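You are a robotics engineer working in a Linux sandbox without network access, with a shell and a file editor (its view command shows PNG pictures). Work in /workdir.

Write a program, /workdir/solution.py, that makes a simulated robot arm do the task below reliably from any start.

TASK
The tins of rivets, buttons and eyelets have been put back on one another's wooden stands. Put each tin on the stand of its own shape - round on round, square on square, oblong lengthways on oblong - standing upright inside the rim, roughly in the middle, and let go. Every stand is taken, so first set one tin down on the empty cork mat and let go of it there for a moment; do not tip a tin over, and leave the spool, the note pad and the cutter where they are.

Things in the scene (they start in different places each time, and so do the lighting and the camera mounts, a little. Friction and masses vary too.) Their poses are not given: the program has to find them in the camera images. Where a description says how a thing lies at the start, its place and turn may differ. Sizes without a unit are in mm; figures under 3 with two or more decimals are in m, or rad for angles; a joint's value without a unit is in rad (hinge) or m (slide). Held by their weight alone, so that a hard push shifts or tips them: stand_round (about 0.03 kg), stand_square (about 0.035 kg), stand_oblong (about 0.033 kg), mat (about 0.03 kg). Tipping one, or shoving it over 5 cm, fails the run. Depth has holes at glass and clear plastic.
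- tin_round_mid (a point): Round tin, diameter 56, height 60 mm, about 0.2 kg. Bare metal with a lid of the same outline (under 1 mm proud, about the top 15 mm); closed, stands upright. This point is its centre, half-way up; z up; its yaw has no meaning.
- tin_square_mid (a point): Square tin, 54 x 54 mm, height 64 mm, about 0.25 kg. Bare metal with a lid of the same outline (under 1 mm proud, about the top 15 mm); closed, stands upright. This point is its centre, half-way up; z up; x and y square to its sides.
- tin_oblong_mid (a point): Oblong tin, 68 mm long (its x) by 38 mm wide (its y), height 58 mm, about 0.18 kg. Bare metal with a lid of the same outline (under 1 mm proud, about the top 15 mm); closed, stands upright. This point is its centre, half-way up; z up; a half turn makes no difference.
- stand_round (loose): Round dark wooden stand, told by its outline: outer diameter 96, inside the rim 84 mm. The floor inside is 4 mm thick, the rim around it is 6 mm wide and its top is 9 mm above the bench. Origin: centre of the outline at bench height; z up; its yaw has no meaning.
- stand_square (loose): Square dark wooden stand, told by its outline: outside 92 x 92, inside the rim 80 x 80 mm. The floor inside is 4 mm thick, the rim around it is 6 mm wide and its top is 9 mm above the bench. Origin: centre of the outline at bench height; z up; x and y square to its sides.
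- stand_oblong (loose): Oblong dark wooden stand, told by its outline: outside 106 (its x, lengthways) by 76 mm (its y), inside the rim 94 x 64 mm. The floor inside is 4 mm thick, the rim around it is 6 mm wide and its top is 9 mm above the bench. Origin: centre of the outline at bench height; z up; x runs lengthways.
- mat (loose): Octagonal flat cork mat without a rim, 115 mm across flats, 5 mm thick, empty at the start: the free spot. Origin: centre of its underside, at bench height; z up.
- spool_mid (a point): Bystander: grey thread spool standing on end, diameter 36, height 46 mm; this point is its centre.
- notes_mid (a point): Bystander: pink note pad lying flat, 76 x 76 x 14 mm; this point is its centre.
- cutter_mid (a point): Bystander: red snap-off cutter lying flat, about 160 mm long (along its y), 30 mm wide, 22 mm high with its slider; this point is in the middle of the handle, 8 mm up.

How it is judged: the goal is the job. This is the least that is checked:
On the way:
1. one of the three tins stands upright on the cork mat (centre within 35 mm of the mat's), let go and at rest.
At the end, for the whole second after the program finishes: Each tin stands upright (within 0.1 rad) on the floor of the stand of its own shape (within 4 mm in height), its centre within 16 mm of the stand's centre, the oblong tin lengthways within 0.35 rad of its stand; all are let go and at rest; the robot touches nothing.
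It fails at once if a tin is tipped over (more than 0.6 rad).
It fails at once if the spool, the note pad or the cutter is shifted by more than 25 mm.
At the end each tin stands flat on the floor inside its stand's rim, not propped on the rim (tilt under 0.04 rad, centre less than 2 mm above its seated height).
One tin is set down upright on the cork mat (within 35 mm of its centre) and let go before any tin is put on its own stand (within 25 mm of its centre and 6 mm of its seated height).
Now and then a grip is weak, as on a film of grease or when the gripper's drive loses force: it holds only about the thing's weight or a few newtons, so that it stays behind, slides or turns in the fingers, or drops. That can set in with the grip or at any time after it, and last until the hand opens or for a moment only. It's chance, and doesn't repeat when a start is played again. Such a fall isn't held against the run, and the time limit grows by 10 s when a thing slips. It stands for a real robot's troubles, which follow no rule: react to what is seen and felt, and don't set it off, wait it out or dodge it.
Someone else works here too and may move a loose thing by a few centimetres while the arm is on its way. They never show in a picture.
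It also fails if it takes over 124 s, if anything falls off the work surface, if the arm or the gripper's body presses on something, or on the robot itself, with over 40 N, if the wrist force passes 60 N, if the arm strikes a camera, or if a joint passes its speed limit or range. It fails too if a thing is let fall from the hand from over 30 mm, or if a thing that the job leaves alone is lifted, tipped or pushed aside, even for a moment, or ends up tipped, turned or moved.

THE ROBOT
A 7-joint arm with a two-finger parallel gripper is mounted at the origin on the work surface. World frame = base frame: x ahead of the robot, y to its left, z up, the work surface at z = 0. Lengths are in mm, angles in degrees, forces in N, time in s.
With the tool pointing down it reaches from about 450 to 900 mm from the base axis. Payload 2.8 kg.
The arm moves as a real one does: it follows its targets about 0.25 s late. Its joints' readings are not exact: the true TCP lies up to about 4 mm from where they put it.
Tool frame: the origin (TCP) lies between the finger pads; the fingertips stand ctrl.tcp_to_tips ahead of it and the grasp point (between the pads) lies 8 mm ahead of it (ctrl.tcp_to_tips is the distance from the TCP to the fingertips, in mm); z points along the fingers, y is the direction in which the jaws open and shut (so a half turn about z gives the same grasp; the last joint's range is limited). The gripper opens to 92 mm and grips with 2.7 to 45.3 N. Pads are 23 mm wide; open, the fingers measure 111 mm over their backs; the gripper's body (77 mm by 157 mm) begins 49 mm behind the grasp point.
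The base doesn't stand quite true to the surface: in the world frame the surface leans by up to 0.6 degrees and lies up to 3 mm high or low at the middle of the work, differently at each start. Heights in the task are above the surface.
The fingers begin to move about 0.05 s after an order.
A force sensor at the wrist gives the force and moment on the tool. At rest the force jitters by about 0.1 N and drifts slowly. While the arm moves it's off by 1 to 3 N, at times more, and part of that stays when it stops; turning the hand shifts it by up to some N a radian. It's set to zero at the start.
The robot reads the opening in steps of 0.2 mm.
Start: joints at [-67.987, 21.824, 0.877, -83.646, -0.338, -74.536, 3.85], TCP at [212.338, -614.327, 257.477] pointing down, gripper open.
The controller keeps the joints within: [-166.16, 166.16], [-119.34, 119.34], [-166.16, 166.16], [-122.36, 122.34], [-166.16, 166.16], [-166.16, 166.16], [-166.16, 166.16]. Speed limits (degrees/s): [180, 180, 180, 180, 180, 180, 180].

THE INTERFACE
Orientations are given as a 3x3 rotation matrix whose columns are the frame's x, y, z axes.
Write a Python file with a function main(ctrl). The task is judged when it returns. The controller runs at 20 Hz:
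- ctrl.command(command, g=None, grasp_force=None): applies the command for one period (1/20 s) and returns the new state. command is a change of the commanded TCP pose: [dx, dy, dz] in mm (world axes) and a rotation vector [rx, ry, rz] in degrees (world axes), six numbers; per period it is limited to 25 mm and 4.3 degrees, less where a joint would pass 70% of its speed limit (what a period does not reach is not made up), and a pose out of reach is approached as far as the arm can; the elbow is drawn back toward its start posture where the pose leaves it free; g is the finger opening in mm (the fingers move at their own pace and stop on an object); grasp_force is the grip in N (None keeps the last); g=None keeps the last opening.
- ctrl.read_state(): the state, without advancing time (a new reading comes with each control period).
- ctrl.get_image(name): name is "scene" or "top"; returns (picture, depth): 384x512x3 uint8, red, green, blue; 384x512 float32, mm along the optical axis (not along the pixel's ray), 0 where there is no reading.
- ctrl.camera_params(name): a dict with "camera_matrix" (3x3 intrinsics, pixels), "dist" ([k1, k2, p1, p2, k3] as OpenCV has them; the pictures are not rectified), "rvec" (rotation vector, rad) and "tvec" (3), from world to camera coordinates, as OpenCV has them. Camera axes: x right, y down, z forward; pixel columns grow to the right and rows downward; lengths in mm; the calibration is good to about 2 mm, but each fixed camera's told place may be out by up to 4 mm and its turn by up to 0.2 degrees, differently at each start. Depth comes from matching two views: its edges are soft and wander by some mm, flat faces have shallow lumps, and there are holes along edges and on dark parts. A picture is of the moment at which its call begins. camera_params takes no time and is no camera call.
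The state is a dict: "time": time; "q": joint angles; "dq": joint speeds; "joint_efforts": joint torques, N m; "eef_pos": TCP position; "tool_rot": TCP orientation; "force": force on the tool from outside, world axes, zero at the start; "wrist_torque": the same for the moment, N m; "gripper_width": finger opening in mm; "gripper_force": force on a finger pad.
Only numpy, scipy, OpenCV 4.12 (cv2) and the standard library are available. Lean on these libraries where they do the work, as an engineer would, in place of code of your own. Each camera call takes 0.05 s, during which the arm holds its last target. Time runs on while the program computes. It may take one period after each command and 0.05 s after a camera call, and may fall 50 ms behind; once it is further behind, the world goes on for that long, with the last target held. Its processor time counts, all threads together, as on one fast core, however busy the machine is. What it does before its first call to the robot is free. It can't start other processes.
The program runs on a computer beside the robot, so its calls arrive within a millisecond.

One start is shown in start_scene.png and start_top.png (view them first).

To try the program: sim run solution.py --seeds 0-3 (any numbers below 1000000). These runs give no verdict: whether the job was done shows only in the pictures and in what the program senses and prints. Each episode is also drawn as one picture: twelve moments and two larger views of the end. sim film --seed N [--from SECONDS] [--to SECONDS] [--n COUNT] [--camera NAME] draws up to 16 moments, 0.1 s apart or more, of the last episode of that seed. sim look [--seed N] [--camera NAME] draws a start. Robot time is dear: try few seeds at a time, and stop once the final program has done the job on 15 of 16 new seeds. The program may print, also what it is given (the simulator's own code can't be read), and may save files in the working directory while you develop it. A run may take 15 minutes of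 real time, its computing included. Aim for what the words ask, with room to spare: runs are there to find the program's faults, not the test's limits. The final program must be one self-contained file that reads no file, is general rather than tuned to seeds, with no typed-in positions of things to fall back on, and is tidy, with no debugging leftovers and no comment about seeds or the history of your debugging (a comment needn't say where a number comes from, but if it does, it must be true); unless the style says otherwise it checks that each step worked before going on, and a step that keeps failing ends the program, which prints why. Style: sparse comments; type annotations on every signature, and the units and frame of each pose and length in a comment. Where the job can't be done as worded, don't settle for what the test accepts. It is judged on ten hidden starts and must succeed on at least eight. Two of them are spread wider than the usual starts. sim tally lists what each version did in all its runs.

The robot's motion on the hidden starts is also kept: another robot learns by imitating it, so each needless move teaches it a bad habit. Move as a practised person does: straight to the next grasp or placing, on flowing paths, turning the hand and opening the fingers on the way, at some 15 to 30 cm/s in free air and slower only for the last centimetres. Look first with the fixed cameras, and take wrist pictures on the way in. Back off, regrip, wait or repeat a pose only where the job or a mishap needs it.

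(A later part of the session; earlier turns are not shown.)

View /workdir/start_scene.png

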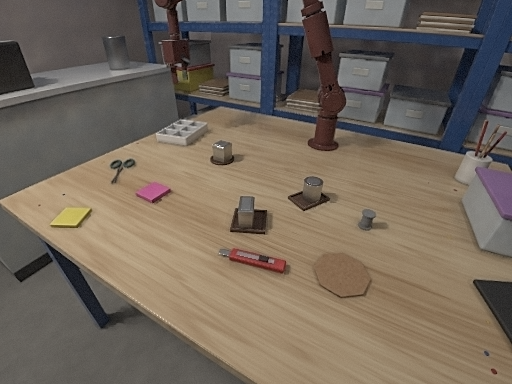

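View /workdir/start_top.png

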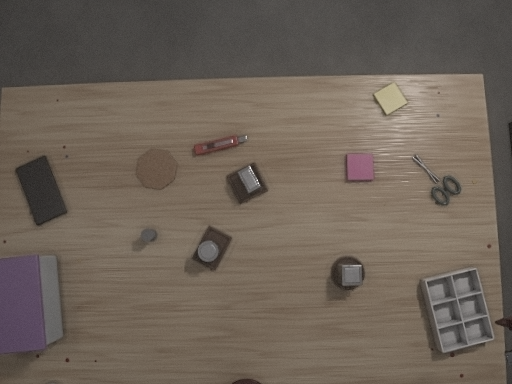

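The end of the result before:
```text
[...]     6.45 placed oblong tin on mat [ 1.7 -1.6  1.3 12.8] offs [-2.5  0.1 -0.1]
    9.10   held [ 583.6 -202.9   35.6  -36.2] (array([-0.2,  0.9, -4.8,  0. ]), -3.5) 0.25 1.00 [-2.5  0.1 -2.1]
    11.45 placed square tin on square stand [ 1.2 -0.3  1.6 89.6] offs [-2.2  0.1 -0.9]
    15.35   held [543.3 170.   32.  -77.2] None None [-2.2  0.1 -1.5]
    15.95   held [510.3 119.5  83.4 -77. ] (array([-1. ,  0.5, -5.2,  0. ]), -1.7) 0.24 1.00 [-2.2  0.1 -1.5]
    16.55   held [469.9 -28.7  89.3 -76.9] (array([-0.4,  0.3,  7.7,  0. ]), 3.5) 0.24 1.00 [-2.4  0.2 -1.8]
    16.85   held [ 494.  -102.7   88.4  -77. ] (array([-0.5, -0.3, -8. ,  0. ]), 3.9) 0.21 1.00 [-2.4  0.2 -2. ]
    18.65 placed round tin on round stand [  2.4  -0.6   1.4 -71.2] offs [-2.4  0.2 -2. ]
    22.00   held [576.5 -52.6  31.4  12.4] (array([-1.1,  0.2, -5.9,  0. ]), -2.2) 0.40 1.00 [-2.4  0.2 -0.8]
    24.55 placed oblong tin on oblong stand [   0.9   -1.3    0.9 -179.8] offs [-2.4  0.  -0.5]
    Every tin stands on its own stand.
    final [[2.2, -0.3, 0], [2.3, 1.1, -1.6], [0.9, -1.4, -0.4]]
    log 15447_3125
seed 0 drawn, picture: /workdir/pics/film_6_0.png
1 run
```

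```bash
cd /workdir; cat runs/*.txt | cut -c1-150 | head -120; rm runs/*.pkl; ulimit -f
```

View /workdir/pics/film_6_0.png

```text
0.45 pick ['oblong tin', 'mat'] [ 215.9 -614.   239.   -70.8]
0.80   see scene oblong tin True [ 463.5 -318.2    4.2   12.6] [-0.  -1.3  0.7  0.5] 0.98 1.00
0.80   see scene mat True [575.2 -50.5   0.    0. ] [0.3 0.1 0.  0. ] 0.71 0.10
1.10   see scene oblong tin True [ 463.4 -318.8    4.6   11.9] [-0.  -0.6  0.4 -0.7] 1.02 1.00
1.10   see scene mat True [575.5 -50.6   0.    0. ] [ 0.3 -0.1  0.   0. ] 0.73 0.09
1.40   see scene oblong tin True [ 463.3 -319.2    4.7   12. ] [-0.2 -0.4  0.2  0.1] 1.03 1.00
1.40   see scene mat True [575.6 -50.6   0.    0. ] [0.  0.1 0.  0. ] 0.74 0.09
1.70   see scene oblong tin True [ 463.1 -319.6    5.    11.9] [-0.2 -0.4  0.2 -0. ] 1.01 1.00
1.70   see scene mat True [575.5 -50.5   0.    0. ] [-0.1  0.   0.   0. ] 0.74 0.09
2.00   see scene oblong tin True [ 463.1 -319.9    5.    12.4] [ 0.  -0.3  0.   0.5] 1.01 1.00
2.00   see scene mat True [575.7 -50.7   0.    0. ] [ 0.2 -0.1  0.   0. ] 0.75 0.09
2.30   see scene oblong tin True [ 463.  -319.5    4.9   11.9] [-0.2  0.4 -0.1 -0.5] 1.05 1.00
2.30   see scene mat True [575.7 -50.6   0.    0. ] [0.  0.1 0.  0. ] 0.75 0.10
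2.65   see scene oblong tin True [ 462.9 -319.7    4.9   11.4] [-0.1 -0.2  0.  -0.5] 0.95 1.00
2.65   see scene mat True [575.8 -50.5   0.    0. ] [0.  0.1 0.  0. ] 0.73 0.10
2.90   see scene oblong tin True [ 463.1 -319.9    4.9   11.6] [ 0.2 -0.1 -0.   0.3] 0.82 1.00
3.25 place ['mat', -77.93190593138297] [ 459.4 -320.1   28.2  -78.5]
3.60   held [ 456.1 -318.    30.3  -78.8] (array([-2.3,  0.4, -6.1,  0. ]), 0.3) 0.45 0.99 [0.  0.  0.5]
3.60   see scene mat True [575.8 -50.6   0.    0. ] [ 0.1 -0.   0.   0. ] 0.74 0.10
3.90   held [ 461.1 -311.8   67.1  -78.7] (array([-0.1, -0.2,  0.4,  0. ]), 1.0) 0.44 1.00 [-1.6  0.1  0.2]
3.90   see scene mat True [576.  -50.6   0.    0. ] [ 0.1 -0.   0.   0. ] 0.73 0.10
4.20   held [ 469.1 -259.1   85.1  -78.7] (array([-1.3,  1.8, -0.5,  0. ]), 2.3) 0.42 0.99 [-1.7  0.1  0.2]
4.20   see scene mat True [576.  -50.6   0.    0. ] [-0.  0.  0.  0.] 0.74 0.10
4.50   held [ 489.3 -182.4   88.8  -78.2] (array([-1.3,  0. ,  0. ,  0. ]), -2.1) 0.34 1.00 [-2.   0.3 -0.5]
4.50   see scene mat True [575.9 -50.6   0.    0. ] [-0. -0.  0.  0.] 0.73 0.09
4.80   held [ 523.3 -114.    89.9  -78. ] (array([-0.4, -1.3,  3.8,  0. ]), -0.7) 0.29 1.00 [-2.3  0.2 -0.6]
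4.80   see scene mat True [575.8 -50.5   0.    0. ] [-0.1  0.1  0.   0. ] 0.76 0.09
5.10   held [561.2 -67.8  83.4 -77.8] None None [-2.5  0.1 -0.1]
5.10   see scene mat True [575.9 -50.6   0.    0. ] [ 0.  -0.1  0.   0. ] 0.80 0.08
6.20 release [] [580.2 -52.   29.  -77.7]
6.45   see scene oblong tin True [577.8 -51.9   1.3  12.8] [ 0.1 -0.2  2.6  0.5] 0.27 0.99
6.45   see scene mat True [576.1 -50.4   0.    0. ] [0.2 0.2 0.  0. ] 0.47 0.08
6.45 placed oblong tin on mat [ 1.7 -1.6  1.3 12.8] offs [-2.5  0.1 -0.1]
6.45 pick ['square tin', 'square stand'] [579.7 -51.7  27.2 -77.7]
6.80   see scene square tin True [ 584.8 -204.6    4.9  142. ] [-0.1  1.2  0.1  1.5] 0.77 1.00
6.80   see scene square stand False [ 463.7 -329.7    0.    12.7] [0. 0. 0. 0.] 0.08 0.09
7.10   see scene square tin True [ 585.1 -204.2    5.2  142.8] [0.3 0.5 0.3 0.8] 0.80 1.00
7.10   see scene square stand False [ 463.7 -329.7    0.    12.7] [0. 0. 0. 0.] 0.08 0.09
7.40   see scene square tin True [ 585.1 -203.7    5.3  143.9] [-0.   0.5  0.1  1.1] 0.79 1.00
7.40   see scene square stand False [ 463.7 -329.7    0.    12.7] [0. 0. 0. 0.] 0.08 0.09
7.70   see scene square tin True [ 585.4 -203.6    5.3  144. ] [0.3 0.1 0.1 0.1] 0.77 1.00
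7.70   see scene square stand False [ 463.7 -329.7    0.    12.7] [0. 0. 0. 0.] 0.07 0.05
8.00   see scene square tin True [ 585.3 -203.4    5.1  143.6] [-0.1  0.2 -0.2 -0.3] 0.57 1.00
8.00   see scene square stand False [ 463.7 -329.7    0.    12.7] [0. 0. 0. 0.] 0.03 0.04
8.35   see scene square tin True [ 585.1 -202.9    5.1  142.9] [-0.1  0.5  0.1 -0.7] 0.29 1.00
8.75 place ['square stand', -77.3334950208664] [ 589.4 -204.2   33.9  -36.2]
9.10   held [ 583.6 -202.9   35.6  -36.2] (array([-0.2,  0.9, -4.8,  0. ]), -3.5) 0.25 1.00 [-2.5  0.1 -2.1]
9.10   see scene square stand False [ 463.7 -329.7    0.    12.7] [0. 0. 0. 0.] 0.04 0.03
9.40   see top square stand True [ 463.  -329.6    0.    12.7] [-0.7  0.1  0.   0. ] 0.18 0.14
9.70   held [ 547.8 -248.9   90.9  -49.5] (array([ 3.1, -3.4,  0.2,  0. ]), 1.9) 0.27 0.99 [-2.5  0.5 -2.4]
9.70   see scene square stand False [ 463.  -329.6    0.    12.7] [0. 0. 0. 0.] 0.06 0.04
10.00   see top square stand False [ 463.  -329.6    0.    12.7] [0. 0. 0. 0.] 0.03 0.00
10.30   held [ 473.  -325.8   78.1  -75.4] (array([ 0.3,  0.8, -1.7,  0. ]), -0.4) 0.46 1.00 [-2.3 -0.  -0.6]
10.30   see scene square stand True [ 463.8 -328.8    0.    12.7] [0.8 0.8 0.  0.1] 0.25 0.09
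11.20 release [] [ 468.2 -330.    33.8  -77.1]
11.45   see scene square tin True [ 465.8 -328.6    1.6  102.4] [-0.1  0.4  2.5 -0.5] 0.64 0.99
11.45   see scene square stand True [ 464.5 -328.3    0.    12.7] [ 0.8  0.5  0.  -0. ] 0.17 0.07
11.45 placed square tin on square stand [ 1.2 -0.3  1.6 89.6] offs [-2.2  0.1 -0.9]
11.45 pick ['round tin', 'round stand'] [ 468.2 -331.3   32.1  -77.1]
11.80   see scene round tin True [545.1 172.1   4.9   2.8] [-0.1 -0.1  0.   0. ] 0.72 1.00
11.80   see scene round stand False [ 584.9 -204.1    0.    -6. ] [0. 0. 0. 0.] -0.01 0.14
12.40   see scene round tin True [545.3 172.1   4.7   2.8] [ 0.1 -0.  -0.1  0. ] 0.73 1.00
12.40   see scene round stand False [ 584.9 -204.1    0.    -6. ] [0. 0. 0. 0.] -0.00 0.14
12.70   see scene round tin True [545.2 171.9   4.7   2.8] [-0.  -0.2 -0.1  0. ] 0.70 1.00
12.70   see scene round stand False [ 584.9 -204.1    0.    -6. ] [0. 0. 0. 0.] -0.05 0.14
13.00   see scene round tin True [545.1 172.    4.7   2.8] [-0.1  0.1 -0.   0. ] 0.73 1.00
13.00   see scene round stand False [ 584.9 -204.1    0.    -6. ] [0. 0. 0. 0.] 0.04 0.14
13.30   see scene round tin True [545.  172.2   4.7   2.8] [-0.1  0.1  0.   0. ] 0.72 1.00
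13.30   see scene round stand True [ 585.  -203.5    0.    -6. ] [0.1 0.6 0.  0. ] 0.31 0.14
13.65   see scene round tin True [544.9 172.2   4.9   2.8] [-0.2  0.   0.2  0. ] 0.72 1.00
13.65   see scene round stand True [ 585.1 -202.6    0.    -6. ] [0.1 1.  0.  0. ] 0.21 0.15
14.00   see scene round tin True [544.8 172.2   5.    2.8] [-0.1 -0.   0.1  0. ] 0.72 1.00
14.00   see scene round stand False [ 585.1 -202.6    0.    -6. ] [0. 0. 0. 0.] -0.10 0.14
14.35   see scene round tin True [544.8 172.    5.    2.8] [ 0.1 -0.2  0.1  0. ] 0.32 1.00
14.35   see scene round stand False [ 585.1 -202.6    0.    -6. ] [0. 0. 0. 0.] 0.01 0.15
14.60   see scene round tin False [544.8 172.    5.    2.8] [0. 0. 0. 0.] None
15.00 place ['round stand', -77.27305122248518] [548.  170.6  30.  -77.2]
15.35   held [543.3 170.   32.  -77.2] None None [-2.2  0.1 -1.5]
15.35   see scene round stand False [ 585.1 -202.6    0.    -6. ] [0. 0. 0. 0.] 0.11 0.16
15.65   see top round stand True [ 585.  -202.9    0.    -6. ] [-0.1 -0.4  0.   0. ] 0.47 0.16
15.95   held [510.3 119.5  83.4 -77. ] (array([-1. ,  0.5, -5.2,  0. ]), -1.7) 0.24 1.00 [-2.2  0.1 -1.5]
15.95   see scene round stand False [ 585.  -202.9    0.    -6. ] [0. 0. 0. 0.] -0.09 0.13
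16.25   see top round stand True [ 584.7 -202.6    0.    -6. ] [-0.3  0.4  0.   0. ] 0.68 0.17
16.55   held [469.9 -28.7  89.3 -76.9] (array([-0.4,  0.3,  7.7,  0. ]), 3.5) 0.24 1.00 [-2.4  0.2 -1.8]
16.55   see scene round stand True [ 584.7 -202.3    0.    -6. ] [0.  0.2 0.  0. ] 0.25 0.14
16.85   held [ 494.  -102.7   88.4  -77. ] (array([-0.5, -0.3, -8. ,  0. ]), 3.9) 0.21 1.00 [-2.4  0.2 -2. ]
16.85   see scene round stand True [ 584.7 -202.5    0.    -6. ] [-0.  -0.1  0.   0. ] 0.21 0.11
17.20   held [ 546.8 -173.    87.6  -77.3] (array([ 0.3,  0.6, -0.9,  0. ]), 1.2) 0.33 1.00 [-2.5  0.2 -1.9]
17.20   see scene round stand True [ 584.8 -202.7    0.    -6. ] [ 0.1 -0.2  0.   0. ] 0.27 0.13
17.55   held [ 580.1 -202.3   65.8  -77.2] (array([ 0.6, -0.3,  0. ,  0. ]), 0.3) 0.28 1.00 [-2.5  0.2 -2.1]
17.55   see scene round stand True [ 585.1 -202.5    0.    -6. ] [0.3 0.1 0.  0. ] 0.23 0.08
18.40 release [] [ 589.9 -205.3   30.5  -77.2]
18.65   see scene round tin True [ 587.5 -203.2    1.4  -77.2] [ 0.4 -0.   2.4  0. ] 0.46 1.00
18.65   see scene round stand False [ 585.1 -202.5    0.    -6. ] [0. 0. 0. 0.] 0.12 0.07
18.65 placed round tin on round stand [  2.4  -0.6   1.4 -71.2] offs [-2.4  0.2 -2. ]
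18.65 pick ['oblong tin', 'oblong stand'] [ 590.2 -206.2   28.8  -77.3]
19.00   see scene oblong tin True [577.8 -51.8   3.3  12.6] [-0.   0.1  2.  -0.2] 0.84 1.00
19.00   see scene oblong stand False [548.8 168.8   0.  151. ] [0. 0. 0. 0.] 0.05 0.09
19.30   see scene oblong tin True [577.6 -51.7   4.4  12.5] [-0.2  0.2  1.  -0.1] 0.84 1.00
19.30   see scene oblong stand False [548.8 168.8   0.  151. ] [0. 0. 0. 0.] 0.05 0.09
19.60   see scene oblong tin True [577.4 -51.6   5.2  12.5] [-0.2  0.   0.8 -0. ] 0.85 1.00
19.60   see scene oblong stand False [548.8 168.8   0.  151. ] [0. 0. 0. 0.] 0.05 0.09
19.90   see scene oblong tin True [577.5 -51.6   5.5  12.5] [0.1 0.  0.3 0. ] 0.84 1.00
19.90   see scene oblong stand False [548.8 168.8   0.  151. ] [0. 0. 0. 0.] 0.07 0.09
20.20   see scene oblong tin True [577.5 -51.7   5.7  12.6] [-0.  -0.1  0.2  0.1] 0.83 1.00
20.20   see scene oblong stand False [548.8 168.8   0.  151. ] [0. 0. 0. 0.] 0.07 0.09
20.50   see scene oblong tin True [577.6 -51.7   5.8  13.1] [ 0.1 -0.   0.1  0.5] 0.84 1.00
20.50   see scene oblong stand False [548.8 168.8   0.  151. ] [0. 0. 0. 0.] 0.08 0.09
20.85   see scene oblong tin True [577.5 -51.7   5.9  12.4] [-0.   0.   0.1 -0.7] 0.79 1.00
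20.85   see scene oblong stand False [548.8 168.8   0.  151. ] [0. 0. 0. 0.] 0.07 0.09
21.20   see scene oblong tin True [577.5 -51.7   5.9  12.5] [-0.   0.  -0.   0.1] 0.84 1.00
21.65 place ['oblong stand', -28.97600144147873] [580.9 -52.8  28.3  12.5]
22.00   held [576.5 -52.6  31.4  12.4] (array([-1.1,  0.2, -5.9,  0. ]), -2.2) 0.40 1.00 [-2.4  0.2 -0.8]
22.00   see scene oblong stand False [548.8 168.8   0.  151. ] [0. 0. 0. 0.] 0.08 0.10
22.30   see top oblong stand True [548.8 168.9   0.  151.2] [-0.   0.1  0.   0.2] 0.28 0.14
22.60   held [574.   11.6  84.8   1.5] (array([ 0.9, -0.3, -0. ,  0. ]), -0.3) 0.43 0.99 [-2.5  0.4 -1.4]
22.60   see scene oblong stand False [548.8 168.9   0.  151.2] [0. 0. 0. 0.] 0.06 0.09
22.90   see top oblong stand False [548.8 168.9   0.  151.2] [0. 0. 0. 0.] 0.07 0.01
23.20   held [554.9 146.4  83.1 -25. ] (array([ 0.8, -1.1, -1.2,  0. ]), 0.2) 0.47 1.00 [-2.4  0.3 -1. ]
23.20   see scene oblong stand True [549.3 169.4   0.  151. ] [ 0.5  0.5  0.  -0.2] 0.19 0.04
unlimited
```

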